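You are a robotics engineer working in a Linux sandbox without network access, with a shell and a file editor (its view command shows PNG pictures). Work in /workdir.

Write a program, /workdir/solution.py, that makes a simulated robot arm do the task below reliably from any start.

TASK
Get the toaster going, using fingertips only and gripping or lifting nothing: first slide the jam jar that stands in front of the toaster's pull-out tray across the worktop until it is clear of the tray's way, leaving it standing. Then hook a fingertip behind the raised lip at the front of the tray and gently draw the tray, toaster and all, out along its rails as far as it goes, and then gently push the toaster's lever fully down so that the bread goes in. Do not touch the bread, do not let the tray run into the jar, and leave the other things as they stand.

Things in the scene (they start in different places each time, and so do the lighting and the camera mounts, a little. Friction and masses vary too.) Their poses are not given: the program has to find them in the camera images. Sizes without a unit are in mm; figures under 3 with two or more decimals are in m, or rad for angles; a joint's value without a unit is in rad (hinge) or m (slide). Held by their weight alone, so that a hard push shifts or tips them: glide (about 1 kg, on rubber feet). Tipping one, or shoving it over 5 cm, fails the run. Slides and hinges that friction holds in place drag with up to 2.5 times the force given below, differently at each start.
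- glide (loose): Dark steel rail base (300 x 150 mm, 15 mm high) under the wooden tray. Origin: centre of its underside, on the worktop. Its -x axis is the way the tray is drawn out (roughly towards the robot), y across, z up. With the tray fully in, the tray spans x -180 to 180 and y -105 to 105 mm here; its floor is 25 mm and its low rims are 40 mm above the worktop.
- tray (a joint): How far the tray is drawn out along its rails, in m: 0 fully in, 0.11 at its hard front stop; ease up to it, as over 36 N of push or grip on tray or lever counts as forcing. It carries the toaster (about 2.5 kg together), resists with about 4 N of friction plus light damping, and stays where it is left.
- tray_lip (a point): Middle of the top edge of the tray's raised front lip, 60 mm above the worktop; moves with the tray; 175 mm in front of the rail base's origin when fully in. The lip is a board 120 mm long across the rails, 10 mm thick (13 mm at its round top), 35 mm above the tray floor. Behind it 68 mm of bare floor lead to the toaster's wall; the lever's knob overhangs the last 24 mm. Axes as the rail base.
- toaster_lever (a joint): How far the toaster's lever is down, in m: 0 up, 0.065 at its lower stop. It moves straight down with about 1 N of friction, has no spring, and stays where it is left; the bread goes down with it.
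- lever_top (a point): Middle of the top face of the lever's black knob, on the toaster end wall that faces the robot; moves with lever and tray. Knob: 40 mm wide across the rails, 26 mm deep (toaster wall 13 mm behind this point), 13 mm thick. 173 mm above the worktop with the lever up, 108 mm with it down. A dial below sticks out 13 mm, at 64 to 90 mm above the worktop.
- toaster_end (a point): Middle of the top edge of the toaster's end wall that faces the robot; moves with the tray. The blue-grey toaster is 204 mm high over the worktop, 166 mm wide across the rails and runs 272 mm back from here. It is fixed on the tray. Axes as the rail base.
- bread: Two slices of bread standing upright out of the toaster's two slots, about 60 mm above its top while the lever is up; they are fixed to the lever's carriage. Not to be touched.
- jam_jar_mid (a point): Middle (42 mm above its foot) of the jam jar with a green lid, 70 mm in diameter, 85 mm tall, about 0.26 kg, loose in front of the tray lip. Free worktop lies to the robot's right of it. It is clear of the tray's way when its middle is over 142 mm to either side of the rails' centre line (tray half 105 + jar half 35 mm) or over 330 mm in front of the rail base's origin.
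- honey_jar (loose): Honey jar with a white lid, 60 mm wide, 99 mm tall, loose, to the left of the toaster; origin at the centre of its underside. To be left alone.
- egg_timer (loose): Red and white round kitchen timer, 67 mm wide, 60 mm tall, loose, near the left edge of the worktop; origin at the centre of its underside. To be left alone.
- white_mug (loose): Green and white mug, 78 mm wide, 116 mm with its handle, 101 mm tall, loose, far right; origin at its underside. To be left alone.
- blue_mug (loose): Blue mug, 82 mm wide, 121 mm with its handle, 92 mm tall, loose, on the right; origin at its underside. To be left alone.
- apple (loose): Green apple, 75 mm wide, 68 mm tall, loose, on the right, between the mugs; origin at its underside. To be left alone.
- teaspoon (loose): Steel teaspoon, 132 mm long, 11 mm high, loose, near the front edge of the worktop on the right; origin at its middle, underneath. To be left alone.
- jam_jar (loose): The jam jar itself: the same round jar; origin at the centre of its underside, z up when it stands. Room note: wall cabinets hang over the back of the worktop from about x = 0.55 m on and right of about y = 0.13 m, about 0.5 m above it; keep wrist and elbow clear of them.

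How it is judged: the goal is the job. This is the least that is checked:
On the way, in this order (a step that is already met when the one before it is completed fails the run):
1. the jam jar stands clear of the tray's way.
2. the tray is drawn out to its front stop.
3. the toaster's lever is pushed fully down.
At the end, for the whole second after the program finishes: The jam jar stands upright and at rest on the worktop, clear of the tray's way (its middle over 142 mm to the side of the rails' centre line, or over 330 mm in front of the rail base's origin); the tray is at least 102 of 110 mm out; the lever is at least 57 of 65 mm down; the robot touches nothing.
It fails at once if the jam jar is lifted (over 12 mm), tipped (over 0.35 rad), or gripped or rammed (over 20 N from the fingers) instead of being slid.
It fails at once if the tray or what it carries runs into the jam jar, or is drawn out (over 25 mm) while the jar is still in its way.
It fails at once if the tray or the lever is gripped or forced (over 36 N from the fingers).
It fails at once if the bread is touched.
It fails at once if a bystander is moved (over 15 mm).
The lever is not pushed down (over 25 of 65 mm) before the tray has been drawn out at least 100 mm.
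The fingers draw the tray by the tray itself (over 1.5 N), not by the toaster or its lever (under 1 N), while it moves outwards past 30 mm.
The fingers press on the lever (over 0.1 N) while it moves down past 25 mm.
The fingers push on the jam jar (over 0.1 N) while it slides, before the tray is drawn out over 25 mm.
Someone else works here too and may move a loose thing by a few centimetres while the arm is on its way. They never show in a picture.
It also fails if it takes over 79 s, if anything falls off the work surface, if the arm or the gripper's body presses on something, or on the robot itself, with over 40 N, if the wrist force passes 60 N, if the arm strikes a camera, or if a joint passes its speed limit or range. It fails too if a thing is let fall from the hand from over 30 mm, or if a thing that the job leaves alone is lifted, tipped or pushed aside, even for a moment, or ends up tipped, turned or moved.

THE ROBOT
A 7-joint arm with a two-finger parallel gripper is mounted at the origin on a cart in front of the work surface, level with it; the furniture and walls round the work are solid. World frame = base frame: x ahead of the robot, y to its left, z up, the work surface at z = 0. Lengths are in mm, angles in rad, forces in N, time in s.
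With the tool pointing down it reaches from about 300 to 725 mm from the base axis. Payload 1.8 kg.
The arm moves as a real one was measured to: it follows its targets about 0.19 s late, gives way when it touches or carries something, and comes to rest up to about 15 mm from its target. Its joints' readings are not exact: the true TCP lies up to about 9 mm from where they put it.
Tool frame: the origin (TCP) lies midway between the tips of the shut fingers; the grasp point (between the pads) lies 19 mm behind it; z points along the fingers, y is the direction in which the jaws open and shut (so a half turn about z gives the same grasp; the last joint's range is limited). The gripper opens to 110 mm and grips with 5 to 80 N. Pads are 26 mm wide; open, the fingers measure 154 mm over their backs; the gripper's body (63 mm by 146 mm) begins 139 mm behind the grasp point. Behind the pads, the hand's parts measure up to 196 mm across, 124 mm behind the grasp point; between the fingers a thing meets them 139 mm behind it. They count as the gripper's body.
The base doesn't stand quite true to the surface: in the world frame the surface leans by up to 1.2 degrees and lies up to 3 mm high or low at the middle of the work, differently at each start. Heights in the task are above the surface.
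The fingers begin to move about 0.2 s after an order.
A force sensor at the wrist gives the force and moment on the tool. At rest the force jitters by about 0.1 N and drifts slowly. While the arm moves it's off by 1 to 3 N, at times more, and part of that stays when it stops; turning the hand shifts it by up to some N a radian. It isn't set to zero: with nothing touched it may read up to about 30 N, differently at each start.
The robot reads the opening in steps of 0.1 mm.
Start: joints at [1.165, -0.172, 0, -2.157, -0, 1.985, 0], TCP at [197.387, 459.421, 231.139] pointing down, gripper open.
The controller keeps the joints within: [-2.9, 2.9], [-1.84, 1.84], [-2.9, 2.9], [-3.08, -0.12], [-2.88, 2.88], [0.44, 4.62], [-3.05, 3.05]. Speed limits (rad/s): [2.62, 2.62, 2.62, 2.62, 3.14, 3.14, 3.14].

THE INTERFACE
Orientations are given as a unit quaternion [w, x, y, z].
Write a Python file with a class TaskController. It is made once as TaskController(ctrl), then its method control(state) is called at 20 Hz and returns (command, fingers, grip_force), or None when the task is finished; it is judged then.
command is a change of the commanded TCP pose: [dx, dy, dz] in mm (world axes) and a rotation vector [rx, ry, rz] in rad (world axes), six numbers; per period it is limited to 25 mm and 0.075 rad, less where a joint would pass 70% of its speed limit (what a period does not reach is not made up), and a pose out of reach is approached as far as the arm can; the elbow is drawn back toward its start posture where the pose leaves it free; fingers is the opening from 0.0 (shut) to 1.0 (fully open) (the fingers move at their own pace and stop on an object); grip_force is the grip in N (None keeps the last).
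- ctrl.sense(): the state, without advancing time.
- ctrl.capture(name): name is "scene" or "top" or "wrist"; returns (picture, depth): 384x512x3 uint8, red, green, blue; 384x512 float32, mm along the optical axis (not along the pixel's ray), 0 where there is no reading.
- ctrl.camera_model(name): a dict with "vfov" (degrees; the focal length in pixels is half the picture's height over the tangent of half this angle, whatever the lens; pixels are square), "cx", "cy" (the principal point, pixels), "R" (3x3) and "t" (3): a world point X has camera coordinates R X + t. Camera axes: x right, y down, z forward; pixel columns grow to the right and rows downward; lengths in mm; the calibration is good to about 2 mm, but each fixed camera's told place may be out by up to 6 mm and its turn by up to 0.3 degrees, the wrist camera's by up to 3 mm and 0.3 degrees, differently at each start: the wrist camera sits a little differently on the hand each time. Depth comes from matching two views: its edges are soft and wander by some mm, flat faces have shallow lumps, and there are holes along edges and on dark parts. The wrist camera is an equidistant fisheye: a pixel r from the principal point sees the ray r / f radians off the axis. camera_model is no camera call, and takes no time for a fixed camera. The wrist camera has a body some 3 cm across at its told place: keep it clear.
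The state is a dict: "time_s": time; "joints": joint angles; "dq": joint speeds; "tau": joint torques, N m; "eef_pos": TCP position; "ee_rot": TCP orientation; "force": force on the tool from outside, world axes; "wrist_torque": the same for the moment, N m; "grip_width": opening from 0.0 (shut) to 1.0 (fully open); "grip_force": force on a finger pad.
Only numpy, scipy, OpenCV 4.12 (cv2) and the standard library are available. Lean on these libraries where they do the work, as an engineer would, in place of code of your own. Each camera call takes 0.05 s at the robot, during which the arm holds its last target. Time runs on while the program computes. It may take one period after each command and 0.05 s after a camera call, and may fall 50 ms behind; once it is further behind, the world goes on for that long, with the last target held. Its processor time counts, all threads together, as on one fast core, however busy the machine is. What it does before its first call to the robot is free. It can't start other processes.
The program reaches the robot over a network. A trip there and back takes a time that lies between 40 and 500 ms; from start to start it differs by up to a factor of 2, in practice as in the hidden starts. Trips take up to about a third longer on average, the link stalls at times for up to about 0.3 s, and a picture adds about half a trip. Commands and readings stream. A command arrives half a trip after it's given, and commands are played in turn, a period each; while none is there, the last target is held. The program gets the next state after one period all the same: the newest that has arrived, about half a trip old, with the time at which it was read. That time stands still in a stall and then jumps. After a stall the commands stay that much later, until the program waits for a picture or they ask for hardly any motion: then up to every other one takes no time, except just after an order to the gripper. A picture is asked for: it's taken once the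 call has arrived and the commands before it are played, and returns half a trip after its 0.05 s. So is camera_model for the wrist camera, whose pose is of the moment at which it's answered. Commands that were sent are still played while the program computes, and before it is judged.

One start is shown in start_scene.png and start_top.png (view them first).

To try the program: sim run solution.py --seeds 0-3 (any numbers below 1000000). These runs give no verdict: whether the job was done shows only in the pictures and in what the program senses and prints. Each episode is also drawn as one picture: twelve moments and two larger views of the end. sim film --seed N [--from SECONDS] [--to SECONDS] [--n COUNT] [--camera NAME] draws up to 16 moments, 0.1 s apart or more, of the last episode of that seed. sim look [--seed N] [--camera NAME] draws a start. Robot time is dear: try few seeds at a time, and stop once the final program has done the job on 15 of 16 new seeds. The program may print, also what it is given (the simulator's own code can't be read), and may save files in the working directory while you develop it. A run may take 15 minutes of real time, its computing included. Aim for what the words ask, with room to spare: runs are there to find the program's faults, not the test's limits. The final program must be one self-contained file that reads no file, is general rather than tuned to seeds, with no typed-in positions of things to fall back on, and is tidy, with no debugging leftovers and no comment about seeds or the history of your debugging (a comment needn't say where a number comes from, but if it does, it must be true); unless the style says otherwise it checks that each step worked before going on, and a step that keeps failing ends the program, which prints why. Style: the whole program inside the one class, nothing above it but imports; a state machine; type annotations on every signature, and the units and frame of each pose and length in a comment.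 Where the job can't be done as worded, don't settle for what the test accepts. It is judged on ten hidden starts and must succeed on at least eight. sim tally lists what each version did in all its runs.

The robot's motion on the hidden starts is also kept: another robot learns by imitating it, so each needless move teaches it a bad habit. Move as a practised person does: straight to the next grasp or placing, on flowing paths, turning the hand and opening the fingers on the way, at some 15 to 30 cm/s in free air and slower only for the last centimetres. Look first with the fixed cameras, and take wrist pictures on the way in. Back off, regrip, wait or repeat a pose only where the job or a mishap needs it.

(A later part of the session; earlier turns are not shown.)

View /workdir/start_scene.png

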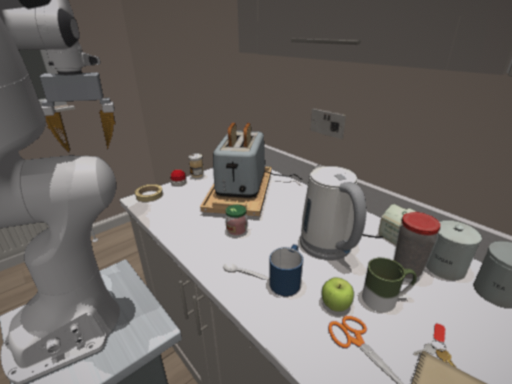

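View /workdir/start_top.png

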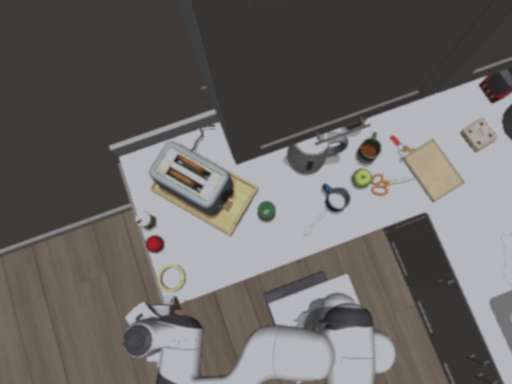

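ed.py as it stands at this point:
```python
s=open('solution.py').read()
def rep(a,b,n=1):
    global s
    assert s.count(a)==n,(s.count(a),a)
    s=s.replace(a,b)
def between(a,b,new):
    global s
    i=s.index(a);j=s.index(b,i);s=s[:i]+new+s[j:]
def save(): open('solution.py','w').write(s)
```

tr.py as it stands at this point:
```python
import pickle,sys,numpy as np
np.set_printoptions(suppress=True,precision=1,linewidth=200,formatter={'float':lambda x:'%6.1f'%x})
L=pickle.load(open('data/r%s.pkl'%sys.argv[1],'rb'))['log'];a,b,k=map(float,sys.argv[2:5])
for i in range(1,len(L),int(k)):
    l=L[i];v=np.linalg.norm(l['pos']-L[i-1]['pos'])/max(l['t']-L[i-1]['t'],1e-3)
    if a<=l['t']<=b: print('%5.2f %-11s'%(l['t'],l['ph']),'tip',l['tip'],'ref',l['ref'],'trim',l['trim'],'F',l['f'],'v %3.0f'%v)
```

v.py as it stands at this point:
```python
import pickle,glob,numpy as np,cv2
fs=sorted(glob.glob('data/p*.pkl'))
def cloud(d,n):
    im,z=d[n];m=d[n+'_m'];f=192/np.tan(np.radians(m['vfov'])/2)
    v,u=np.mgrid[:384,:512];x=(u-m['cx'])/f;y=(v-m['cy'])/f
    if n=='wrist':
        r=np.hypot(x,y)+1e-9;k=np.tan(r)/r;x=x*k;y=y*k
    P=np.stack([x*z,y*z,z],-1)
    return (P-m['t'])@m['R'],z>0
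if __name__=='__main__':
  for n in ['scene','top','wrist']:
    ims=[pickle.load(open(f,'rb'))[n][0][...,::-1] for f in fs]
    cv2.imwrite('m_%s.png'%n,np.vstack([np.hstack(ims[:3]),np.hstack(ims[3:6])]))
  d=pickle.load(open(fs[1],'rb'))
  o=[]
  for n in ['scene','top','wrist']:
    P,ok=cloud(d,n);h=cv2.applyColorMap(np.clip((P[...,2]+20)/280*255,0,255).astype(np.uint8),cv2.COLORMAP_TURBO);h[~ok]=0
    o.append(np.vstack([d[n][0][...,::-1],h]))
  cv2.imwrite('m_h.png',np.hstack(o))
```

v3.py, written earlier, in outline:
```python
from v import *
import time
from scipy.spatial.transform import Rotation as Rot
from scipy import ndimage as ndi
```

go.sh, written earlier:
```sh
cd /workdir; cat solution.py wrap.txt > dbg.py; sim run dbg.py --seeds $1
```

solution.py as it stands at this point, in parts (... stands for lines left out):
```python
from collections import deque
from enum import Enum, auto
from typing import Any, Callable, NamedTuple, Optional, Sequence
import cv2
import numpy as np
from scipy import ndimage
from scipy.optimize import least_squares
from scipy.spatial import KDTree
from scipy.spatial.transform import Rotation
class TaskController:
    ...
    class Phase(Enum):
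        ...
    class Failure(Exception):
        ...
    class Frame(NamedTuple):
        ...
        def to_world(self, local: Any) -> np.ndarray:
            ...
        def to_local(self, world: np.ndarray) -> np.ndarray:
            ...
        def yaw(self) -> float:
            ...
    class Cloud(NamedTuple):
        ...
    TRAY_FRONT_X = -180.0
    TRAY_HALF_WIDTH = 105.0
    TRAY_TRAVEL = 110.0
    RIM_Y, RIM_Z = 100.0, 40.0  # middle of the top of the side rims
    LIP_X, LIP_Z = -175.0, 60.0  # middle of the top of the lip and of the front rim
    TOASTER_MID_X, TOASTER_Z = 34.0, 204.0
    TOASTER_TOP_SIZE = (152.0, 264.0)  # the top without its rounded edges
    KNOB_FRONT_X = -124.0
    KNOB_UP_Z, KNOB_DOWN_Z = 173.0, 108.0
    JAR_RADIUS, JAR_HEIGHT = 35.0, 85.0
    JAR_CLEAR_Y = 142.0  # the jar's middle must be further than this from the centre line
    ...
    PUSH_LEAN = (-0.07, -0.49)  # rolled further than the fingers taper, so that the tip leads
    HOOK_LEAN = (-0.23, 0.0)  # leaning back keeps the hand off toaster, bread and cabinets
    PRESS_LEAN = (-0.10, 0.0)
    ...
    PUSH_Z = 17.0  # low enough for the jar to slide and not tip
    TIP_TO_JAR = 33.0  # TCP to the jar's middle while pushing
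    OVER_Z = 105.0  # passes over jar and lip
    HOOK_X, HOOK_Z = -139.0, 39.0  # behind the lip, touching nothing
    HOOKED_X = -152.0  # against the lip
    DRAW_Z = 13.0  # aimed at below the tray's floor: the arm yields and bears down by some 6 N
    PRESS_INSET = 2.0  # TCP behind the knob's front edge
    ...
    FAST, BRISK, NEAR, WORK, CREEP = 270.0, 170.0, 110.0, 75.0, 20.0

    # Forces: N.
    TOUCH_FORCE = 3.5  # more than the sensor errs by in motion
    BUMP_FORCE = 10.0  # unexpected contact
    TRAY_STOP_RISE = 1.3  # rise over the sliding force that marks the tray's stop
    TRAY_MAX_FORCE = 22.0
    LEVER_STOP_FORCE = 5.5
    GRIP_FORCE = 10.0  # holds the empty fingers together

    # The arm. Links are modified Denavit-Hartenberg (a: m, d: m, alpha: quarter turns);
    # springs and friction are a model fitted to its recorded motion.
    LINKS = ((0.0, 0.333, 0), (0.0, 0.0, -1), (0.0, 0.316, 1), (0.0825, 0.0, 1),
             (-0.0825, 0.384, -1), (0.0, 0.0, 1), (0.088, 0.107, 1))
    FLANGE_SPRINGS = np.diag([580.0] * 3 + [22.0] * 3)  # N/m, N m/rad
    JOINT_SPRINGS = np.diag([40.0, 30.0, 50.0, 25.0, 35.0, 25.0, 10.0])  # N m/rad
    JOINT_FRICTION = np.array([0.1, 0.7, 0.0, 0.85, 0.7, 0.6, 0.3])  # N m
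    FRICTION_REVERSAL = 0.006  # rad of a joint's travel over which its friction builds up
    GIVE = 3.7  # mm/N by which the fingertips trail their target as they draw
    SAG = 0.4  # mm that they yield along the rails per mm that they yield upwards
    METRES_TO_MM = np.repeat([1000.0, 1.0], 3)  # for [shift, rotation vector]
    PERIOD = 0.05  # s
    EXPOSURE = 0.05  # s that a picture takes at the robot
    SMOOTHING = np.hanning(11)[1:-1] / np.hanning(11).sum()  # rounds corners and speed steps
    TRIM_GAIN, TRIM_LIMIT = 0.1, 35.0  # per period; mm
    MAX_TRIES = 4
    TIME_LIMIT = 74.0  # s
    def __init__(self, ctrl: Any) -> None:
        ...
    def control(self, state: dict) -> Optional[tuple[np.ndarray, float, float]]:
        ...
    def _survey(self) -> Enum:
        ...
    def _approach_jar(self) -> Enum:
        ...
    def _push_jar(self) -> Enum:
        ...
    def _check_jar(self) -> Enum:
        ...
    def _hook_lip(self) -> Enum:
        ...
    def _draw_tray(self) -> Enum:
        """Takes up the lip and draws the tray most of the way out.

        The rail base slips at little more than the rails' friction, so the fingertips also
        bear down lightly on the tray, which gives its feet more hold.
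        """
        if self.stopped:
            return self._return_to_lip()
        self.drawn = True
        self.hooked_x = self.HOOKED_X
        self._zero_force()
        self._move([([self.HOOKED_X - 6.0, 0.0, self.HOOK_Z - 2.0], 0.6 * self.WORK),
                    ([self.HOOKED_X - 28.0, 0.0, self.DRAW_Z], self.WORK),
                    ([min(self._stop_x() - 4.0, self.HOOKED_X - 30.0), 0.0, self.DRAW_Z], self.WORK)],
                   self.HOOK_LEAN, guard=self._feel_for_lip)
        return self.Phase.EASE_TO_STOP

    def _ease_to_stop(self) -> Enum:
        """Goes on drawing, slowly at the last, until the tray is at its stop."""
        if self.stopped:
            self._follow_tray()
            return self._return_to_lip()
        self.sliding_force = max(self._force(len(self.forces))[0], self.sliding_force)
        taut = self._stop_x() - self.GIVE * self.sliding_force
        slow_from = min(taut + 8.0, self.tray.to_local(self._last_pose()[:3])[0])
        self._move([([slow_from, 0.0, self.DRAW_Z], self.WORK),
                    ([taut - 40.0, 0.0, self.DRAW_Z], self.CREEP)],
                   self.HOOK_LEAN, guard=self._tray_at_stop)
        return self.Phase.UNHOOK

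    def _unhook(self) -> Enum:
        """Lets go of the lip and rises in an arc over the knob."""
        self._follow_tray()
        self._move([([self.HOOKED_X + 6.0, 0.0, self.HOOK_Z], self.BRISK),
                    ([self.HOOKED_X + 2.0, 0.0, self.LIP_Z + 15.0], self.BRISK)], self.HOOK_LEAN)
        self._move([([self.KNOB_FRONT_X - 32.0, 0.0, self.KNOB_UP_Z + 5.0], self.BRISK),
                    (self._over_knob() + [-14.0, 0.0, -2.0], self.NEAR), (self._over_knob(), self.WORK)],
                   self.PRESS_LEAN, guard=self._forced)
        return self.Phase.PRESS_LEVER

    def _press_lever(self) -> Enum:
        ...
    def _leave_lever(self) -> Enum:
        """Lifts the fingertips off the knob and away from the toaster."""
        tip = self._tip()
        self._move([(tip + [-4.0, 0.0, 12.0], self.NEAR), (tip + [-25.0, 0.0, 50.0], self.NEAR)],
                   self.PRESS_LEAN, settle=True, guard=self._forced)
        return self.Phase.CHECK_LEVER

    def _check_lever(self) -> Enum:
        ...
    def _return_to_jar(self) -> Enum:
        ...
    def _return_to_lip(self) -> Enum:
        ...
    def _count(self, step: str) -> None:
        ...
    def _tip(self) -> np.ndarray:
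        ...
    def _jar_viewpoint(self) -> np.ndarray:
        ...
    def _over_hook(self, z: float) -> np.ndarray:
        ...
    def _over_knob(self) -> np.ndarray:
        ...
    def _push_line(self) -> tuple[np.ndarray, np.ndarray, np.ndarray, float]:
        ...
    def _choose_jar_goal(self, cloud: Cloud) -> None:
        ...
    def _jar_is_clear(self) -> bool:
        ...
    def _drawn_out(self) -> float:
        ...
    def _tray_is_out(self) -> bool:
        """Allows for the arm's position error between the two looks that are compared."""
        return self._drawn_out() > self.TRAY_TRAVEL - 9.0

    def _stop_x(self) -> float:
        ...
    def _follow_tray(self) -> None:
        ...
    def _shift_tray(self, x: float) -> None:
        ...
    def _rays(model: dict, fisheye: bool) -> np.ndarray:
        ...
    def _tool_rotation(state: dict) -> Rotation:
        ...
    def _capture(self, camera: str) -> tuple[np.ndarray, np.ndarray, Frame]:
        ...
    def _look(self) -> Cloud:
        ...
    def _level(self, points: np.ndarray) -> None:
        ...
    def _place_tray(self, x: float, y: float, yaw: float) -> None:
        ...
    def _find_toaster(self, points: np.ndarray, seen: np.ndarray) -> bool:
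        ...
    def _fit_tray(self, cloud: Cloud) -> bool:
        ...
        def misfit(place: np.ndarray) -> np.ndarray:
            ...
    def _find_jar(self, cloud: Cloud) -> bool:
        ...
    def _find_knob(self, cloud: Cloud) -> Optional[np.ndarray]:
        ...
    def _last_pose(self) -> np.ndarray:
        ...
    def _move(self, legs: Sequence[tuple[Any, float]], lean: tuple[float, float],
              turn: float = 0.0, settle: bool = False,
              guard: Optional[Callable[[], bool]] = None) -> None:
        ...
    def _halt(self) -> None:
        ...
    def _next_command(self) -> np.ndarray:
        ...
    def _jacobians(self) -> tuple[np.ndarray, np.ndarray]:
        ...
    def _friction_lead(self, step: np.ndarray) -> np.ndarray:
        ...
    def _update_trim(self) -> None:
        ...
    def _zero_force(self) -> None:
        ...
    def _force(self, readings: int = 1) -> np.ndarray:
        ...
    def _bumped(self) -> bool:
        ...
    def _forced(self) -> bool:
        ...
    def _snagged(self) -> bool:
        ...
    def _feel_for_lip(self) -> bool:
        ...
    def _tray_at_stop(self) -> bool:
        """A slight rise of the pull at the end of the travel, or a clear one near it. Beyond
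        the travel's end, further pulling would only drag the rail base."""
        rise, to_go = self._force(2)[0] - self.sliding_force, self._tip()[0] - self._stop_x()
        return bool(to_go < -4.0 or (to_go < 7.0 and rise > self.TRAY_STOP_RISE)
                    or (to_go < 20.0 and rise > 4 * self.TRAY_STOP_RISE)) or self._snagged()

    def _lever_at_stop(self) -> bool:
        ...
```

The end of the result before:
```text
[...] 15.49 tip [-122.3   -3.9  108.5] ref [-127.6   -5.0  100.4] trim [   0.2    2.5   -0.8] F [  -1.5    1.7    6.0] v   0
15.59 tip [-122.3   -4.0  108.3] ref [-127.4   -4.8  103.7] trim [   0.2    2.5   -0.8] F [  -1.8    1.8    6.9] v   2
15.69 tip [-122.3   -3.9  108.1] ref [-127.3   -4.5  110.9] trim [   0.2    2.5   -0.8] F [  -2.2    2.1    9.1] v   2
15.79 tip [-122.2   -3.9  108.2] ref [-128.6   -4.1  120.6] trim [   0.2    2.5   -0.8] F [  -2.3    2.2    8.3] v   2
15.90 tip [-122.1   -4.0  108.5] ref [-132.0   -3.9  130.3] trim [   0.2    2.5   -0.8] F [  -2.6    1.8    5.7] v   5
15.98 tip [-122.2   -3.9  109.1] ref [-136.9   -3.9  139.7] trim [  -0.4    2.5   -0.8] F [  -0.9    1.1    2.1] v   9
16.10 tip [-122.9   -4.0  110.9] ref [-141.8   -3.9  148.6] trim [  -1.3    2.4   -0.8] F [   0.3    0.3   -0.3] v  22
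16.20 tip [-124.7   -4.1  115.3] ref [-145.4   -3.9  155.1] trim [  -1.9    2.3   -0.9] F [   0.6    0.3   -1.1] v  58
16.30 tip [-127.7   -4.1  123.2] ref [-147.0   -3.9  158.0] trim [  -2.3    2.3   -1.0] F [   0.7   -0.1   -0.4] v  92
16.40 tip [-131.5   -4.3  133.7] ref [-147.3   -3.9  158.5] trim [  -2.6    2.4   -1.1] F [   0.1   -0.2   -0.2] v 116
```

```bash
cd /workdir; python3 - <<'E'
from ed import *
rep("taut + 8.0","taut + 15.0");rep("taut - 40.0","taut - 35.0")
rep("self._stop_x() - 4.0, self.HOOKED_X - 30.0","self._stop_x() + 2.0, self.HOOKED_X - 30.0")
rep("to_go < 7.0","to_go < 9.0")
rep("TRAY_TRAVEL - 9.0","TRAY_TRAVEL - 10.0")
rep("self.KNOB_FRONT_X - 32.0, 0.0, self.KNOB_UP_Z + 5.0","self.KNOB_FRONT_X - 35.0, 0.0, self.KNOB_UP_Z + 5.0")
rep("LEVER_STOP_FORCE = 5.5","LEVER_STOP_FORCE = 5.0");rep("SAG = 0.4 ","SAG = 0.5 ")
rep("[-4.0, 0.0, 12.0]","[-9.0, 0.0, 12.0]")
save()
E
cat > sm.py <<'E'
import sys,re
for l in sys.stdin:
    if '->' in l:
        l=re.sub(r'trim \[.*?\] ','',l);l=re.sub(r'->\S+\s*',' ',l);l=re.sub(r'\s+',' ',l)
        if re.search('DRAW_TRAY|EASE_TO',l): continue
    print(l.rstrip())
E
sh go.sh 6-10 | python3 sm.py
```

```text
seed 6: ran (18.78 s, 0.05 s of it while the program computed)
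  peaks (forces smoothed over 0.04 s; joint_speed as a share of its limit): {'wrist_N': 12.73, 'joint_speed': 0.33}
  printed:
 0.03 SURVEY tip [-250.4 431. 220.8] lip [519.2 165.2 67.1] 37.8 jar [461.6 133.1] [-239.5 9.5] goal [-685.7 187.1] out 0.0 cap 0.12 hk -152.0 sl 0.0
 1.24 APPROACH_JAR tip [-253.4 229.2 130.2] lip [528.5 168.7 72.7] 38.8 jar [469.2 139.9] [-239.8 14.7] goal [-239.8 -170. ] out 0.0 cap 0.46 hk -152.0 sl 0.0
 2.63 PUSH_JAR tip [-237.6 97.1 34.4] lip [525.3 171.3 70.3] 39.2 jar [466. 142.6] [-239.4 14.9] goal [-239.4 -170. ] out 0.0 cap 0.15 hk -152.0 sl 0.0
 5.58 CHECK_JAR tip [-235.3 -134.3 17.6] lip [523.2 166.9 68. ] 39.3 jar [580.9 -3.3] [-238.1 -168.4] goal [-234.9 -167.6] out 0.0 cap 0.15 hk -152.0 sl 0.0
 7.08 HOOK_LIP tip [-182.4 -13.1 106.5] lip [526.2 162.6 68.7] 38.6 jar [581.4 -8.4] [-238.4 -167.7] goal [-232.4 -162.5] out 0.0 cap 0.12 hk -152.0 sl 0.0
 11.10 UNHOOK STOP tip [-149.1 -3.2 34.9] lip [446. 98.4 69.2] 38.6 jar [581.4 -8.4] [-135.6 -167.7] goal [-129.7 -162.5] out 102.8 cap 0.12 hk -149.1 sl 10.1
          knob [-124.    -6.3  173.6]
 12.68 PRESS_LEVER tip [-150.9 0.3 193.9] lip [441.4 95. 69.1] 38.6 jar [581.4 -8.4] [-129.6 -167.7] goal [-123.7 -162.5] out 108.7 cap 0.25 hk -149.1 sl 10.1
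 15.98 LEAVE_LEVER STOP tip [-123.7 -6.2 105. ] lip [441.4 95. 69.1] 38.6 jar [581.4 -8.4] [-129.6 -167.7] goal [-123.7 -162.5] out 108.7 cap 0.25 hk -149.1 sl 10.1
          knob [-124.    -6.5  108.3]
    The jam jar is aside, the tray is out and the lever is down.
 16.98 CHECK_LEVER tip [-145.3 -4.7 157.5] lip [441. 94.7 69.1] 38.6 jar [581.4 -8.4] [-129.2 -167.7] goal [-123.2 -162.5] out 109.2 cap 0.49 hk -149.1 sl 10.1
    key 5836
      maxF before CHECK_JAR 2.0  maxF before DRAW_TRAY 2.1  maxF before EASE_TO_STOP 12.4  maxF before UNHOOK 12.4  maxF before LEAVE_LEVER 5.0  maxF before PRESS_LEVER 12.8  maxF before CHECK_LEVER 10.8
seed 7: ran (17.81 s)
  peaks (forces smoothed over 0.04 s; joint_speed as a share of its limit): {'wrist_N': 13.38, 'joint_speed': 0.31}
  printed:
 0.03 SURVEY tip [-254.9 432.8 217.3] lip [543.7 187.3 75.2] 40.9 jar [500. 117.5] [-255. -24.3] goal [-710.1 214.1] out 0.0 cap 0.12 hk -152.0 sl 0.0
 1.27 APPROACH_JAR tip [-273. 193.5 136.3] lip [550.8 196.1 72.9] 40.4 jar [509. 119.1] [-258.7 -31. ] goal [-258.7 -170. ] out 0.0 cap 0.24 hk -152.0 sl 0.0
 2.52 PUSH_JAR tip [-260.9 54.1 35.6] lip [547. 197.4 68.8] 40.7 jar [504.1 120.8] [-259.2 -29.8] goal [-259.2 -170. ] out 0.0 cap 0.13 hk -152.0 sl 0.0
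 4.99 CHECK_JAR tip [-256. -135.9 18.6] lip [545.6 193.7 66.2] 40.9 jar [590. 5.7] [-265.8 -171. ] goal [-255.8 -167.9] out 0.0 cap 0.13 hk -152.0 sl 0.0
 6.53 HOOK_LIP tip [-182.7 -12.6 106.7] lip [549.4 190.9 67.6] 40.5 jar [591.9 3. ] [-265.9 -169.8] goal [-255.7 -163.4] out 0.0 cap 0.12 hk -152.0 sl 0.0
 10.79 UNHOOK STOP tip [-150. -2.5 33.2] lip [467.6 121.1 65.4] 40.5 jar [591.9 3. ] [-158.3 -169.8] goal [-148.1 -163.4] out 107.5 cap 0.12 hk -150.0 sl 9.0
          knob [-124.    -5.8  173.8]
 12.34 PRESS_LEVER tip [-152.1 -3.4 205.8] lip [464.7 119. 64.4] 40.5 jar [591.9 3. ] [-154.4 -169.8] goal [-144.2 -163.4] out 111.5 cap 0.45 hk -150.0 sl 9.0
 15.40 LEAVE_LEVER STOP tip [-122.2 -5.5 108.5] lip [464.7 119. 64.4] 40.5 jar [591.9 3. ] [-154.4 -169.8] goal [-144.2 -163.4] out 111.5 cap 0.45 hk -150.0 sl 9.0
          knob [-124.    -3.9  108.6]
    The jam jar is aside, the tray is out and the lever is down.
 16.35 CHECK_LEVER tip [-144.8 -5.9 156.3] lip [466.3 120.3 64.6] 40.5 jar [591.9 3. ] [-156.5 -169.8] goal [-146.3 -163.4] out 109.4 cap 0.13 hk -150.0 sl 9.0
    key 3145
      maxF before CHECK_JAR 1.7  maxF before DRAW_TRAY 1.0  maxF before EASE_TO_STOP 11.6  maxF before UNHOOK 12.3  maxF before LEAVE_LEVER 4.8  maxF before PRESS_LEVER 13.7  maxF before CHECK_LEVER 8.4
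seed 8: ran (18.07 s)
  peaks (forces smoothed over 0.04 s; joint_speed as a share of its limit): {'wrist_N': 11.19, 'joint_speed': 0.32}
  printed:
 0.05 SURVEY tip [-234.5 406.7 226.3] lip [521.5 208.5 62.6] 44.0 jar [472.2 155.6] [-246.6 -4.2] goal [-694.2 212.2] out 0.0 cap 0.13 hk -152.0 sl 0.0
 1.19 APPROACH_JAR tip [-256.4 229.3 140.2] lip [529.7 215.6 69.8] 43.7 jar [485.4 160.1] [-246.2 -8.6] goal [-246.2 -170. ] out 0.0 cap 0.15 hk -152.0 sl 0.0
 2.20 PUSH_JAR tip [-248.1 67. 31.4] lip [524.3 219.9 65.3] 44.3 jar [481.1 166.4] [-243.8 -7.7] goal [-243.8 -170. ] out 0.0 cap 0.60 hk -152.0 sl 0.0
 5.33 CHECK_JAR tip [-242.1 -134.6 19. ] lip [524.8 216.2 62.1] 44.5 jar [590. 44.8] [-248.7 -167.5] goal [-241.6 -166.8] out 0.0 cap 0.19 hk -152.0 sl 0.0
 6.86 HOOK_LIP tip [-183.5 -15.2 106.7] lip [527.7 214.9 63.7] 43.8 jar [591.1 40.9] [-249.8 -168.7] goal [-241. -164.2] out 0.0 cap 0.15 hk -152.0 sl 0.0
 10.86 UNHOOK STOP tip [-150.2 -4.4 30.6] lip [454.5 144.6 63.7] 43.8 jar [591.1 40.9] [-148.3 -168.7] goal [-139.5 -164.2] out 101.5 cap 0.15 hk -150.2 sl 6.5
          knob [-124.    -7.7  173.4]
 12.41 PRESS_LEVER tip [-149.4 -3.5 205.2] lip [450.4 141.3 63.4] 43.8 jar [591.1 40.9] [-142.6 -168.7] goal [-133.7 -164.2] out 107.3 cap 0.46 hk -150.2 sl 6.5
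 15.62 LEAVE_LEVER STOP tip [-123. -8.3 107. ] lip [450.4 141.3 63.4] 43.8 jar [591.1 40.9] [-142.6 -168.7] goal [-133.7 -164.2] out 107.3 cap 0.46 hk -150.2 sl 6.5
          knob [-124.    -7.   108.3]
    The jam jar is aside, the tray is out and the lever is down.
 16.56 CHECK_LEVER tip [-144.4 -8.5 156. ] lip [451. 141.8 64.3] 43.8 jar [591.1 40.9] [-143.5 -168.7] goal [-134.6 -164.2] out 106.4 cap 0.18 hk -150.2 sl 6.5
    key 125
      maxF before CHECK_JAR 1.4  maxF before DRAW_TRAY 1.6  maxF before EASE_TO_STOP 9.5  maxF before UNHOOK 9.1  maxF before LEAVE_LEVER 4.8  maxF before PRESS_LEVER 11.3  maxF before CHECK_LEVER 8.7
seed 9: ran (17.98 s)
  peaks (forces smoothed over 0.04 s; joint_speed as a share of its limit): {'wrist_N': 10.87, 'joint_speed': 0.37}
  printed:
 0.03 SURVEY tip [-227.6 468.7 228.8] lip [552.6 150.3 60.7] 42.8 jar [484.8 135.3] [-234. 34.8] goal [-681.5 265. ] out 0.0 cap 0.12 hk -152.0 sl 0.0
 1.23 APPROACH_JAR tip [-233.2 271.7 135.8] lip [556.8 153.5 70.6] 44.2 jar [494.1 136.5] [-232.3 32. ] goal [-232.3 -170. ] out 0.0 cap 0.15 hk -152.0 sl 0.0
 2.33 PUSH_JAR tip [-229.8 115.6 37.2] lip [552.6 155.4 67.2] 44.7 jar [489.2 135.2] [-234.4 30.7] goal [-234.4 -170. ] out 0.0 cap 0.12 hk -152.0 sl 0.0
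 5.46 CHECK_JAR tip [-230. -132.9 19.5] lip [551.8 150. 63.2] 45.0 jar [626.7 -10. ] [-235. -165.6] goal [-230.6 -166.4] out 0.0 cap 0.13 hk -152.0 sl 0.0
 6.88 HOOK_LIP tip [-184.7 -13.7 103.7] lip [555.4 146.8 64.4] 44.1 jar [627.8 -16.1] [-235.9 -166.4] goal [-228.1 -162. ] out 0.0 cap 0.14 hk -152.0 sl 0.0
 10.83 UNHOOK STOP tip [-150.7 -4.4 30.6] lip [481.5 75.1 65.2] 44.1 jar [627.8 -16.1] [-132.9 -166.4] goal [-125.1 -162. ] out 103.0 cap 0.14 hk -150.7 sl 7.1
          knob [-124.    -5.4  172.6]
 12.38 PRESS_LEVER tip [-155.4 -1.2 194.8] lip [478.1 72.1 65.2] 44.1 jar [627.8 -16.1] [-127.9 -166.5] goal [-120. -162.] out 108.0 cap 0.22 hk -150.7 sl 7.1
 15.49 LEAVE_LEVER STOP tip [-125.6 -7.2 104.6] lip [478.1 72.1 65.2] 44.1 jar [627.8 -16.1] [-127.9 -166.5] goal [-120. -162.] out 108.0 cap 0.22 hk -150.7 sl 7.1
          knob [-124.    -4.6  107.7]
    The jam jar is aside, the tray is out and the lever is down.
 16.48 CHECK_LEVER tip [-148.4 -6.5 153.4] lip [478.9 72.9 65.3] 44.1 jar [627.8 -16.1] [-129.2 -166.5] goal [-121.3 -162. ] out 106.7 cap 0.18 hk -150.7 sl 7.1
    key 5823
      maxF before CHECK_JAR 1.9  maxF before DRAW_TRAY 1.3  maxF before EASE_TO_STOP 10.4  maxF before UNHOOK 9.8  maxF before LEAVE_LEVER 4.5  maxF before PRESS_LEVER 11.2  maxF before CHECK_LEVER 8.5
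seed 10: ran (18.55 s)
  peaks (forces smoothed over 0.04 s; joint_speed as a share of its limit): {'wrist_N': 12.68, 'joint_speed': 0.31}
  printed:
 0.03 SURVEY tip [-285. 440.5 223. ] lip [538.4 164.3 60.7] 35.1 jar [460.6 132.6] [-256.6 17.7] goal [-709.7 173.7] out 0.0 cap 0.12 hk -152.0 sl 0.0
 1.20 APPROACH_JAR tip [-269.9 255.8 138.7] lip [543.2 162.8 71.1] 35.2 jar [470.9 130.8] [-253.6 15.6] goal [-253.6 -170. ] out 0.0 cap 0.26 hk -152.0 sl 0.0
 2.46 PUSH_JAR tip [-251.4 93.8 36. ] lip [538.9 169.4 66.5] 35.9 jar [465.1 136.9] [-254.4 16.3] goal [-254.4 -170. ] out 0.0 cap 0.16 hk -152.0 sl 0.0
 5.37 CHECK_JAR tip [-250.8 -133.4 18. ] lip [537.3 164.2 63.7] 36.2 jar [572.1 -15.4] [-253.1 -165.9] goal [-250.6 -166.1] out 0.0 cap 0.48 hk -152.0 sl 0.0
 7.24 HOOK_LIP tip [-183.4 -13.3 106.5] lip [540.2 164.3 65.2] 35.8 jar [573.9 -16.7] [-253.7 -166.8] goal [-251.8 -164.9] out 0.0 cap 0.17 hk -152.0 sl 0.0
 11.47 UNHOOK STOP tip [-149.7 -2.8 32.6] lip [455.5 103.2 65. ] 35.8 jar [573.9 -16.7] [-149.4 -166.8] goal [-147.5 -164.9] out 104.4 cap 0.17 hk -149.7 sl 7.6
          knob [-124.    -7.3  172.9]
 12.96 PRESS_LEVER tip [-149. -2.3 203.5] lip [451.9 101.4 65.9] 35.8 jar [573.9 -16.7] [-144.9 -166.8] goal [-143.1 -164.9] out 108.8 cap 0.53 hk -149.7 sl 7.6
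 16.13 LEAVE_LEVER STOP tip [-122.6 -7.1 107.6] lip [451.9 101.4 65.9] 35.8 jar [573.9 -16.7] [-144.9 -166.8] goal [-143.1 -164.9] out 108.8 cap 0.53 hk -149.7 sl 7.6
          knob [-124.    -6.3  107.9]
    The jam jar is aside, the tray is out and the lever is down.
 17.08 CHECK_LEVER tip [-142.3 -6. 156.8] lip [451.6 101.1 65.8] 35.8 jar [573.9 -16.7] [-144.6 -166.8] goal [-142.7 -164.9] out 109.1 cap 0.14 hk -149.7 sl 7.6
    key 3765
      maxF before CHECK_JAR 1.5  maxF before DRAW_TRAY 1.8  maxF before EASE_TO_STOP 10.8  maxF before UNHOOK 10.1  maxF before LEAVE_LEVER 5.3  maxF before PRESS_LEVER 13.3  maxF before CHECK_LEVER 8.6
seed 6 drawn, picture: /workdir/pics/film_21_6.png
seed 7 drawn, picture: /workdir/pics/film_21_7.png
seed 8 drawn, picture: /workdir/pics/film_21_8.png
seed 9 drawn, picture: /workdir/pics/film_21_9.png
seed 10 drawn, picture: /workdir/pics/film_21_10.png
5 run
```

```bash
cd /workdir; for k in 125 5836; do echo $k; python3 tr.py $k 10.0 11.5 1 | cut -c1-5,18-200; done; cat > cl.py <<'E'
from v import *
from v3 import fk
from scipy.spatial.transform import Rotation as Rot
import sys
np.set_printoptions(suppress=True,precision=0,linewidth=200)
for f in fs[:3]:
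    d=pickle.load(open(f,'rb'));P,ok=cloud(d,'scene');Q=P[ok&(P[...,2]>400)&(P[...,0]>450)&(P[...,0]<750)&(P[...,1]>-50)&(P[...,1]<400)]
    print('cabinet',np.percentile(Q,[1,99],axis=0).ravel())
for k in sys.argv[1:]:
    D=pickle.load(open('data/r%s.pkl'%k,'rb'));L=D['log'];best=1e9;cam=[]
    for l in L:
        T=fk(l['q']);pts=[T[6][:3,3]-T[6][:3,2]*s for s in(-60,0,50)]+[T[5][:3,3]]
        for p in pts:
            dd=np.linalg.norm(np.maximum([550-p[0],p[1]-130,500-p[2]],0))
            if dd<best:best=dd;w=(l['t'],p)
    print(k,'wrist axis to cabinet box %.0f'%best,w)
E
python3 cl.py 5836 3145 125 5823 3765 12962 2722 1657
```

View /workdir/pics/film_21_9.png

```text
125
10.01 tip [-214.3   -4.0   30.6] ref [-266.0    0.0   13.0] trim [   1.9    1.8    2.8] F [   6.7    1.0    5.4] v  74
10.06 tip [-218.0   -4.0   30.6] ref [-268.3    0.0   13.0] trim [   1.9    1.8    2.8] F [   6.7    1.0    5.3] v  74
10.11 tip [-221.7   -4.0   30.6] ref [-270.1    0.0   13.0] trim [   1.9    1.8    2.8] F [   6.4    1.3    5.6] v  73
10.16 tip [-225.3   -4.1   30.6] ref [-271.5    0.0   13.0] trim [   1.9    1.8    2.8] F [   6.3    0.8    5.4] v  72
10.20 tip [-228.2   -4.1   30.6] ref [-272.7    0.0   13.0] trim [   1.9    1.8    2.8] F [   6.4    0.3    5.5] v  71
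10.26 tip [-232.2   -4.1   30.6] ref [-273.7    0.0   13.0] trim [   1.9    1.8    2.8] F [   6.4    0.1    5.6] v  68
10.31 tip [-235.3   -4.1   30.6] ref [-274.7    0.0   13.0] trim [   1.9    1.8    2.8] F [   6.3    0.3    5.3] v  63
10.35 tip [-237.7   -4.1   30.6] ref [-275.7    0.0   13.0] trim [   1.9    1.8    2.8] F [   6.1   -0.1    5.2] v  57
10.40 tip [-240.2   -4.2   30.6] ref [-276.7    0.0   13.0] trim [   1.9    1.8    2.8] F [   5.9    0.3    5.1] v  50
10.46 tip [-242.6   -4.2   30.6] ref [-277.7    0.0   13.0] trim [   1.9    1.8    2.8] F [   5.6    0.1    5.0] v  42
10.51 tip [-244.4   -4.2   30.6] ref [-278.7    0.0   13.0] trim [   1.9    1.8    2.8] F [   5.7   -0.2    4.9] v  35
10.56 tip [-245.8   -4.2   30.6] ref [-279.7    0.0   13.0] trim [   1.9    1.8    2.8] F [   5.6   -0.1    4.8] v  29
10.59 tip [-246.7   -4.2   30.6] ref [-280.7    0.0   13.0] trim [   1.9    1.8    2.8] F [   5.8   -0.2    5.1] v  26
10.66 tip [-248.1   -4.3   30.6] ref [-281.8    0.0   13.0] trim [   1.9    1.8    2.8] F [   5.9   -0.1    5.5] v  22
10.70 tip [-248.9   -4.3   30.6] ref [-282.8    0.0   13.0] trim [   1.9    1.8    2.8] F [   6.0   -0.0    5.1] v  19
10.76 tip [-250.0   -4.3   30.6] ref [-283.8    0.0   13.0] trim [   1.9    1.8    2.8] F [   5.8   -0.1    5.0] v  19
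10.81 tip [-251.0   -4.3   30.6] ref [-284.8    0.0   13.0] trim [   1.9    1.8    2.8] F [   5.8    0.0    5.2] v  18
10.86 tip [-150.2   -4.4   30.6] ref [-183.2    0.0   13.1] trim [   1.9    1.8    2.8] F [  10.0    0.6    1.7] v  14
10.91 tip [-150.1   -4.4   30.8] ref [-182.6    0.0   13.5] trim [   1.9    1.8    2.8] F [  10.4    0.7    1.3] v   4
10.95 tip [-150.1   -4.4   30.8] ref [-181.1    0.0   14.5] trim [   1.9    1.8    2.8] F [  10.7    1.1    1.9] v   1
11.01 tip [-150.1   -4.5   30.8] ref [-178.4    0.0   16.4] trim [   1.9    1.8    2.8] F [  10.8    1.2    2.0] v   0
11.02 tip [-150.1   -4.5   30.8] ref [-174.4    0.0   19.2] trim [   1.9    1.8    2.8] F [  11.0    1.3    2.2] v   1
11.02 tip [-150.1   -4.5   30.8] ref [-169.2    0.0   22.9] trim [   1.9    1.8    2.8] F [  11.0    1.3    2.2] v   0
11.02 tip [-150.1   -4.5   30.8] ref [-163.5    0.0   27.3] trim [   1.9    1.8    2.8] F [  11.0    1.3    2.2] v   0
11.02 tip [-150.1   -4.5   30.8] ref [-158.0    0.0   32.4] trim [   1.9    1.8    2.8] F [  11.0    1.3    2.2] v   0
11.26 tip [-150.0   -4.4   30.8] ref [-153.6    0.0   38.1] trim [   1.9    1.8    2.8] F [  10.6    1.0    1.6] v   0
11.29 tip [-150.0   -4.4   30.8] ref [-150.6    0.0   44.4] trim [   1.9    1.8    2.8] F [  10.5    1.0    1.6] v   0
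11.35 tip [-150.0   -4.4   30.8] ref [-149.0    0.0   51.5] trim [   1.9    1.8    2.8] F [  10.5    1.1    1.5] v   0
11.40 tip [-149.9   -4.5   30.9] ref [-148.7    0.0   59.1] trim [   1.9    1.8    2.8] F [   8.7    1.1    0.9] v   5
11.45 tip [-149.8   -4.3   31.0] ref [-149.1    0.0   67.1] trim [   1.9    1.8    2.8] F [   6.6   -0.8   -0.5] v   5
11.50 tip [-149.7   -4.1   31.2] ref [-149.9    0.0   75.3] trim [   1.9    1.8    2.8] F [   4.8   -2.0   -1.3] v   5
5836
10.00 tip [-191.6   -2.6   35.2] ref [-252.6   -0.0   13.0] trim [   1.2    1.3    2.6] F [   9.7    2.3    5.4] v  73
10.04 tip [-194.5   -2.6   35.2] ref [-256.3    0.0   13.0] trim [   1.2    1.3    2.6] F [  10.1    2.3    5.7] v  68
10.10 tip [-198.2   -2.6   35.1] ref [-260.0    0.0   13.0] trim [   1.2    1.3    2.6] F [  10.1    2.3    6.1] v  65
10.14 tip [-200.9   -2.6   35.1] ref [-263.7    0.0   13.0] trim [   1.2    1.3    2.6] F [  10.3    1.9    6.0] v  63
10.18 tip [-203.5   -2.6   35.1] ref [-267.4    0.0   13.0] trim [   1.2    1.3    2.6] F [  10.1    2.0    5.8] v  64
10.25 tip [-207.9   -2.6   35.1] ref [-271.1    0.0   13.0] trim [   1.2    1.3    2.6] F [  10.2    2.0    5.9] v  66
10.30 tip [-211.3   -2.6   35.1] ref [-274.5    0.0   13.0] trim [   1.2    1.3    2.6] F [  10.2    1.7    5.7] v  68
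10.35 tip [-214.8   -2.6   35.1] ref [-277.5    0.0   13.0] trim [   1.2    1.3    2.6] F [  10.1    2.4    5.4] v  69
10.40 tip [-218.3   -2.6   35.1] ref [-280.0    0.0   13.0] trim [   1.2    1.3    2.6] F [   9.9    2.3    5.7] v  71
10.45 tip [-222.0   -2.6   35.1] ref [-282.0    0.0   13.0] trim [   1.2    1.3    2.6] F [  10.4    2.3    5.7] v  73
10.48 tip [-224.4   -2.6   35.1] ref [-283.6    0.0   13.0] trim [   1.2    1.3    2.6] F [  10.6    2.5    5.8] v  75
10.48 tip [-224.4   -2.6   35.1] ref [-284.8    0.0   13.0] trim [   1.2    1.3    2.6] F [  10.6    2.5    5.8] v   0
10.48 tip [-224.4   -2.6   35.1] ref [-285.8    0.0   13.0] trim [   1.2    1.3    2.6] F [  10.6    2.5    5.8] v   0
10.64 tip [-236.0   -2.6   35.0] ref [-286.8    0.0   13.0] trim [   1.2    1.3    2.6] F [   8.9    1.6    5.9] v  73
10.70 tip [-239.9   -2.6   35.0] ref [-287.8    0.0   13.0] trim [   1.2    1.3    2.6] F [   9.1    1.3    5.7] v  66
10.75 tip [-242.8   -2.6   35.0] ref [-288.8    0.0   13.0] trim [   1.2    1.3    2.6] F [   8.6    1.4    5.3] v  57
10.80 tip [-245.2   -2.6   35.0] ref [-289.8    0.0   13.0] trim [   1.2    1.3    2.6] F [   9.0    1.6    5.1] v  48
10.85 tip [-247.2   -2.6   35.0] ref [-290.8    0.0   13.0] trim [   1.2    1.3    2.6] F [   9.2    1.3    5.5] v  40
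10.89 tip [-248.6   -2.6   34.9] ref [-291.8    0.0   13.0] trim [   1.2    1.3    2.6] F [   9.1    1.5    5.4] v  34
10.95 tip [-250.3   -2.6   34.9] ref [-292.8    0.0   13.0] trim [   1.2    1.3    2.6] F [   8.9    1.5    5.0] v  29
10.99 tip [-251.1   -2.7   34.8] ref [-293.8    0.0   13.0] trim [   1.2    1.3    2.6] F [  10.2    1.0    3.7] v  21
11.05 tip [-251.7   -3.1   34.9] ref [-294.8    0.0   13.0] trim [   1.2    1.3    2.6] F [  11.4    1.6    4.0] v  11
11.10 tip [-149.1   -3.2   34.9] ref [-191.9    0.0   13.1] trim [   1.2    1.3    2.6] F [  11.7    1.4    3.8] v   5
11.15 tip [-149.2   -3.3   35.1] ref [-191.2    0.0   13.4] trim [   1.2    1.3    2.6] F [  11.9    1.3    3.6] v   4
11.20 tip [-149.5   -3.4   35.1] ref [-189.7    0.0   14.3] trim [   1.2    1.3    2.6] F [  12.4    0.7    3.2] v   6
11.24 tip [-149.9   -3.6   35.1] ref [-186.9    0.0   15.9] trim [   1.2    1.3    2.6] F [  11.9    1.2    3.7] v  11
11.30 tip [-150.5   -3.9   35.1] ref [-182.6    0.0   18.3] trim [   1.2    1.3    2.6] F [  12.0    1.0    3.5] v  12
11.35 tip [-151.2   -4.2   35.1] ref [-177.1    0.0   21.4] trim [   1.2    1.3    2.6] F [  12.0    0.8    3.4] v  15
11.39 tip [-151.8   -4.4   35.1] ref [-170.8    0.0   25.1] trim [   1.2    1.3    2.6] F [  11.4    0.9    3.3] v  14
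11.45 tip [-152.2   -4.6   35.1] ref [-164.3    0.0   29.2] trim [   1.2    1.3    2.6] F [  10.7    1.1    2.8] v   8
11.49 tip [-152.2   -4.7   35.1] ref [-158.4    0.0   33.8] trim [   1.2    1.3    2.6] F [  11.1    1.4    3.2] v   1
cabinet [535. -49. 518. 573. 140. 656.]
cabinet [548. -49. 527. 585. 118. 647.]
cabinet [541. -49. 517. 576. 104. 645.]
5836 wrist axis to cabinet box 82 (7.95, array([473., 119., 473.]))
3145 wrist axis to cabinet box 62 (7.35, array([495., 145., 476.]))
125 wrist axis to cabinet box 84 (14.1583, array([468., 149., 512.]))
5823 wrist axis to cabinet box 53 (7.6833, array([503.,  97., 476.]))
3765 wrist axis to cabinet box 71 (8.1167, array([484., 122., 474.]))
12962 wrist axis to cabinet box 71 (7.8167, array([484., 117., 473.]))
2722 wrist axis to cabinet box 78 (7.7, array([488., 172., 477.]))
1657 wrist axis to cabinet box 81 (7.6167, array([475.,  77., 469.]))
```

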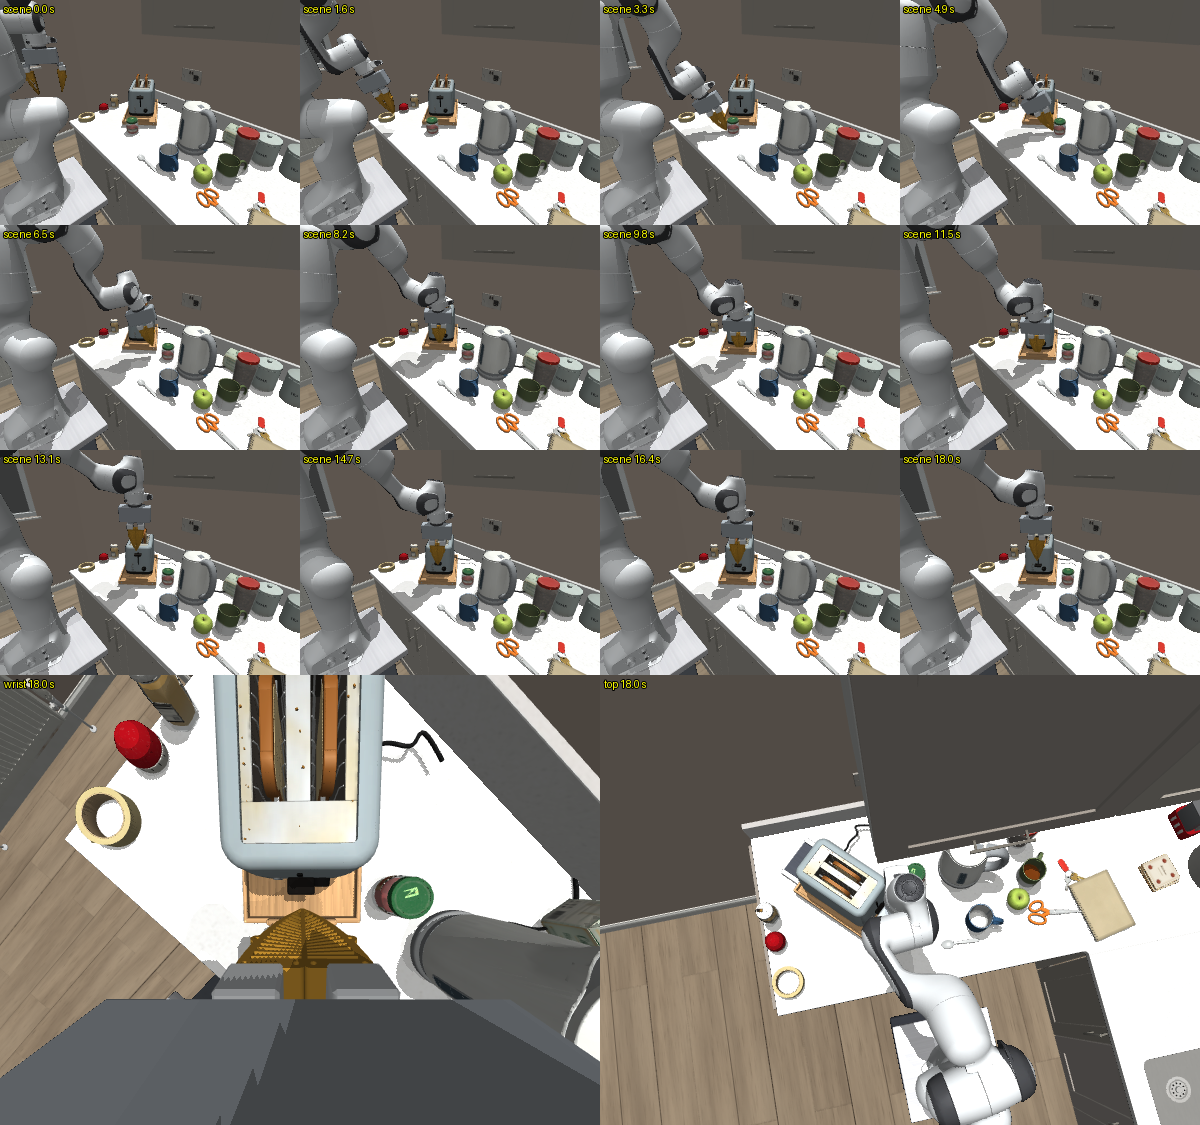

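```bash
cd /workdir; cat > off2.py <<'E'
import pickle,glob,numpy as np,cv2
from solution import TaskController as T
np.set_printoptions(suppress=True,precision=0,linewidth=200)
p0=pickle.load(open('data/p3_1695.pkl','rb'))
class C:
    def sense(s): return p0['st']
    def camera_model(s,n): return p0[n+'_m']
rng=np.random.default_rng(0)
for k in [5836,3145,125,5823,3765,12962,2722]:
    D=pickle.load(open('data/r%d.pkl'%k,'rb'));t=T(C());print(k)
    # tray frame from the log
    for ph,im,dp,o,ax in D['pics'][1:]:
        L=[l for l in D['log'] if l['ph']=={'APPROACH_JAR':'PUSH_JAR','PUSH_JAR':'CHECK_JAR','CHECK_JAR':'HOOK_LIP','HOOK_LIP':'DRAW_TRAY','PRESS_LEVER':'LEAVE_LEVER','CHECK_LEVER':'LEAVE_LEVER'}[ph]][1:]
        A=np.array([l['tip'] for l in L]);B=np.array([l['pos'] for l in L])
        from scipy.spatial.transform import Rotation as R
        r=R.align_vectors(np.vstack([B-B.mean(0),[0,0,30]]),np.vstack([A-A.mean(0),[0,0,30]]))[0].as_matrix();F=T.Frame(B.mean(0)-r@A.mean(0),r)
        t._capture=lambda n:(im,dp,T.Frame(o,ax));t.tray=F;cl=t._look();F=t.tray;Q=F.to_local(cl.points);pc=lambda m:np.percentile(cl.hsv[m],[5,50,95],axis=0).T.tolist() if m.sum() else None
        if 'LEVER' in ph:
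            m=(abs(Q[:,0]+114)<8)&(abs(Q[:,1])<15)&(Q[:,2]>100)&(Q[:,2]<180);print('  ',ph,'knob',m.sum(),np.percentile(cl.hsv[m,2],[50,95]));continue
        lip=(abs(Q[:,0]+175)<5)&(abs(Q[:,1])<50)&(abs(Q[:,2]-61)<3);ok=t._find_jar(cl);j=F.to_local(t.jar);lid=(np.linalg.norm(Q[:,:2]-j[:2],axis=1)<28)&(Q[:,2]>80)
        errs=[]
        for _ in range(12):
            t.tray=F;a=rng.uniform(0,6.3);t._place_tray(45*np.cos(a),45*np.sin(a),rng.uniform(-.1,.1));g=t._fit_tray(cl);errs.append(np.linalg.norm(F.to_local(t.tray.to_world([-175,0,0]))-[-175,0,0]) if g else -1)
        print('  ',ph,'lip',lip.sum(),np.array(pc(lip))[:2].ravel(),'lid',ok,lid.sum(),np.array(pc(lid))[:2].ravel() if lid.sum() else '',np.array(errs))
E
python3 off2.py
```

```text
5836
   APPROACH_JAR lip 121 [ 17.  18.  19. 114. 117. 121.] lid True 404 [ 52.  67.  69.  95. 146. 161.] [1. 0. 0. 1. 0. 0. 0. 0. 0. 1. 0. 1.]
   PUSH_JAR lip 357 [ 17.  18.  18. 117. 119. 123.] lid True 1008 [ 52.  67.  69.  94. 149. 165.] [0. 0. 0. 0. 0. 0. 0. 0. 0. 0. 0. 0.]
   CHECK_JAR lip 1501 [ 17.  18.  18. 117. 120. 124.] lid True 1412 [ 51.  68.  69.  93. 150. 165.] [1. 0. 0. 1. 0. 1. 1. 1. 1. 1. 1. 0.]
   HOOK_LIP lip 516 [ 18.  18.  18. 114. 117. 120.] lid True 875 [ 52.  68.  69.  89. 147. 159.] [0. 0. 0. 0. 0. 0. 0. 0. 0. 0. 0. 0.]
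   PRESS_LEVER knob 257 [13. 15.]
   CHECK_LEVER knob 188 [13. 15.]
3145
   APPROACH_JAR lip 151 [ 18.  18.  18. 124. 127. 131.] lid True 386 [ 50.  67.  68.  97. 137. 154.] [1. 1. 1. 1. 1. 1. 1. 1. 1. 1. 1. 1.]
   PUSH_JAR lip 493 [ 17.  18.  18. 123. 126. 131.] lid True 997 [ 50.  67.  69.  92. 139. 155.] [0. 0. 0. 0. 0. 0. 0. 0. 0. 0. 0. 0.]
   CHECK_JAR lip 1213 [ 17.  18.  18. 123. 127. 136.] lid True 1215 [ 49.  67.  69.  89. 137. 155.] [2. 2. 2. 2. 2. 2. 2. 2. 2. 2. 2. 2.]
   HOOK_LIP lip 512 [ 17.  17.  18. 129. 132. 135.] lid True 809 [ 50.  67.  68.  90. 138. 152.] [1. 1. 1. 1. 1. 1. 1. 1. 1. 1. 1. 1.]
   PRESS_LEVER knob 191 [10. 18.]
   CHECK_LEVER knob 220 [ 9. 12.]
125
   APPROACH_JAR lip 113 [ 18.  21.  22. 105. 109. 121.] lid True 367 [ 46.  65.  66.  93. 130. 146.] [1. 0. 0. 0. 0. 0. 1. 0. 1. 0. 0. 0.]
   PUSH_JAR lip 495 [ 16.  19.  21. 107. 115. 131.] lid True 1169 [ 46.  65.  67.  91. 134. 149.] [0. 0. 0. 0. 0. 0. 0. 0. 0. 0. 0. 0.]
   CHECK_JAR lip 1388 [ 16.  17.  18. 122. 127. 133.] lid True 1345 [ 45.  65.  67.  90. 133. 150.] [1. 1. 1. 1. 1. 1. 1. 1. 1. 1. 1. 1.]
   HOOK_LIP lip 506 [ 17.  17.  19. 117. 123. 128.] lid True 876 [ 46.  65.  66.  88. 130. 147.] [1. 1. 1. 1. 1. 1. 1. 1. 1. 1. 1. 1.]
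   PRESS_LEVER knob 218 [17. 19.]
   CHECK_LEVER knob 220 [17. 19.]
5823
   APPROACH_JAR lip 83 [ 17.  17.  17. 117. 120. 121.] lid True 369 [ 50.  63.  66.  75.  94. 102.] [0. 0. 0. 0. 1. 0. 1. 1. 0. 0. 1. 0.]
   PUSH_JAR lip 281 [ 16.  17.  17. 115. 119. 122.] lid True 982 [ 50.  64.  66.  70.  98. 114.] [0. 0. 0. 0. 0. 1. 0. 0. 0. 1. 0. 0.]
   CHECK_JAR lip 1478 [ 16.  17.  17. 117. 122. 125.] lid True 1318 [ 49.  64.  66.  75. 108. 133.] [0. 1. 1. 0. 0. 1. 0. 1. 0. 1. 0. 1.]
   HOOK_LIP lip 511 [ 16.  17.  17. 114. 119. 122.] lid True 911 [ 50.  65.  67.  79. 107. 126.] [1. 1. 1. 1. 1. 1. 1. 1. 1. 1. 1. 1.]
   PRESS_LEVER knob 309 [37. 39.]
   CHECK_LEVER knob 251 [38. 40.]
3765
   APPROACH_JAR lip 109 [ 18.  18.  18. 129. 131. 134.] lid True 362 [ 49.  65.  67.  99. 136. 153.] [1. 1. 1. 1. 1. 1. 1. 1. 1. 1. 1. 1.]
   PUSH_JAR lip 349 [ 18.  18.  19. 129. 131. 135.] lid True 1028 [ 49.  66.  67.  95. 138. 153.] [0. 0. 0. 0. 0. 0. 0. 0. 0. 0. 0. 0.]
   CHECK_JAR lip 1467 [ 17.  18.  18. 130. 136. 140.] lid True 1526 [ 48.  66.  67.  94. 139. 154.] [0. 0. 0. 0. 0. 0. 0. 0. 0. 0. 0. 0.]
   HOOK_LIP lip 513 [ 17.  18.  18. 131. 134. 137.] lid True 844 [ 49.  65.  67.  91. 135. 150.] [0. 1. 0. 1. 0. 1. 1. 0. 1. 0. 0. 1.]
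   PRESS_LEVER knob 177 [ 9. 12.]
   CHECK_LEVER knob 132 [10. 13.]
12962
   APPROACH_JAR lip 113 [ 17.  18.  20. 104. 112. 116.] lid True 364 [ 49.  66.  67.  82. 110. 119.] [0. 0. 0. 0. 0. 0. 0. 0. 0. 0. 0. 0.]
   PUSH_JAR lip 373 [ 17.  18.  20. 106. 113. 117.] lid True 983 [ 49.  66.  68.  82. 118. 131.] [0. 0. 0. 0. 0. 0. 0. 0. 0. 0. 0. 0.]
   CHECK_JAR lip 1430 [ 17.  18.  20. 108. 120. 125.] lid True 1545 [ 48.  67.  68.  82. 129. 146.] [0. 1. 0. 1. 1. 1. 0. 0. 0. 1. 0. 1.]
   HOOK_LIP lip 509 [ 17.  18.  19. 109. 116. 120.] lid True 884 [ 48.  67.  68.  78. 121. 137.] [0. 0. 0. 0. 0. 0. 0. 0. 0. 0. 0. 0.]
   PRESS_LEVER knob 223 [32. 34.]
   CHECK_LEVER knob 151 [30. 32.]
2722
   APPROACH_JAR lip 148 [ 19.  19.  23. 100. 112. 119.] lid True 430 [ 48.  66.  68.  89. 137. 150.] [1. 1. 1. 1. 1. 1. 1. 1. 1. 1. 1. 1.]
   PUSH_JAR lip 412 [ 19.  19.  23. 100. 112. 117.] lid True 957 [ 48.  66.  68.  86. 135. 152.] [1. 0. 0. 1. 1. 0. 1. 0. 0. 1. 0. 1.]
   CHECK_JAR lip 1307 [ 18.  19.  19. 118. 122. 126.] lid True 1345 [ 46.  66.  68.  82. 135. 151.] [2. 2. 2. 2. 2. 2. 2. 2. 2. 2. 2. 2.]
   HOOK_LIP lip 448 [ 18.  19.  19. 117. 119. 122.] lid True 830 [ 47.  66.  68.  81. 133. 148.] [1. 0. 1. 1. 1. 1. 1. 1. 1. 1. 1. 1.]
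   PRESS_LEVER knob 177 [13. 15.]
   CHECK_LEVER knob 211 [13. 16.]
```

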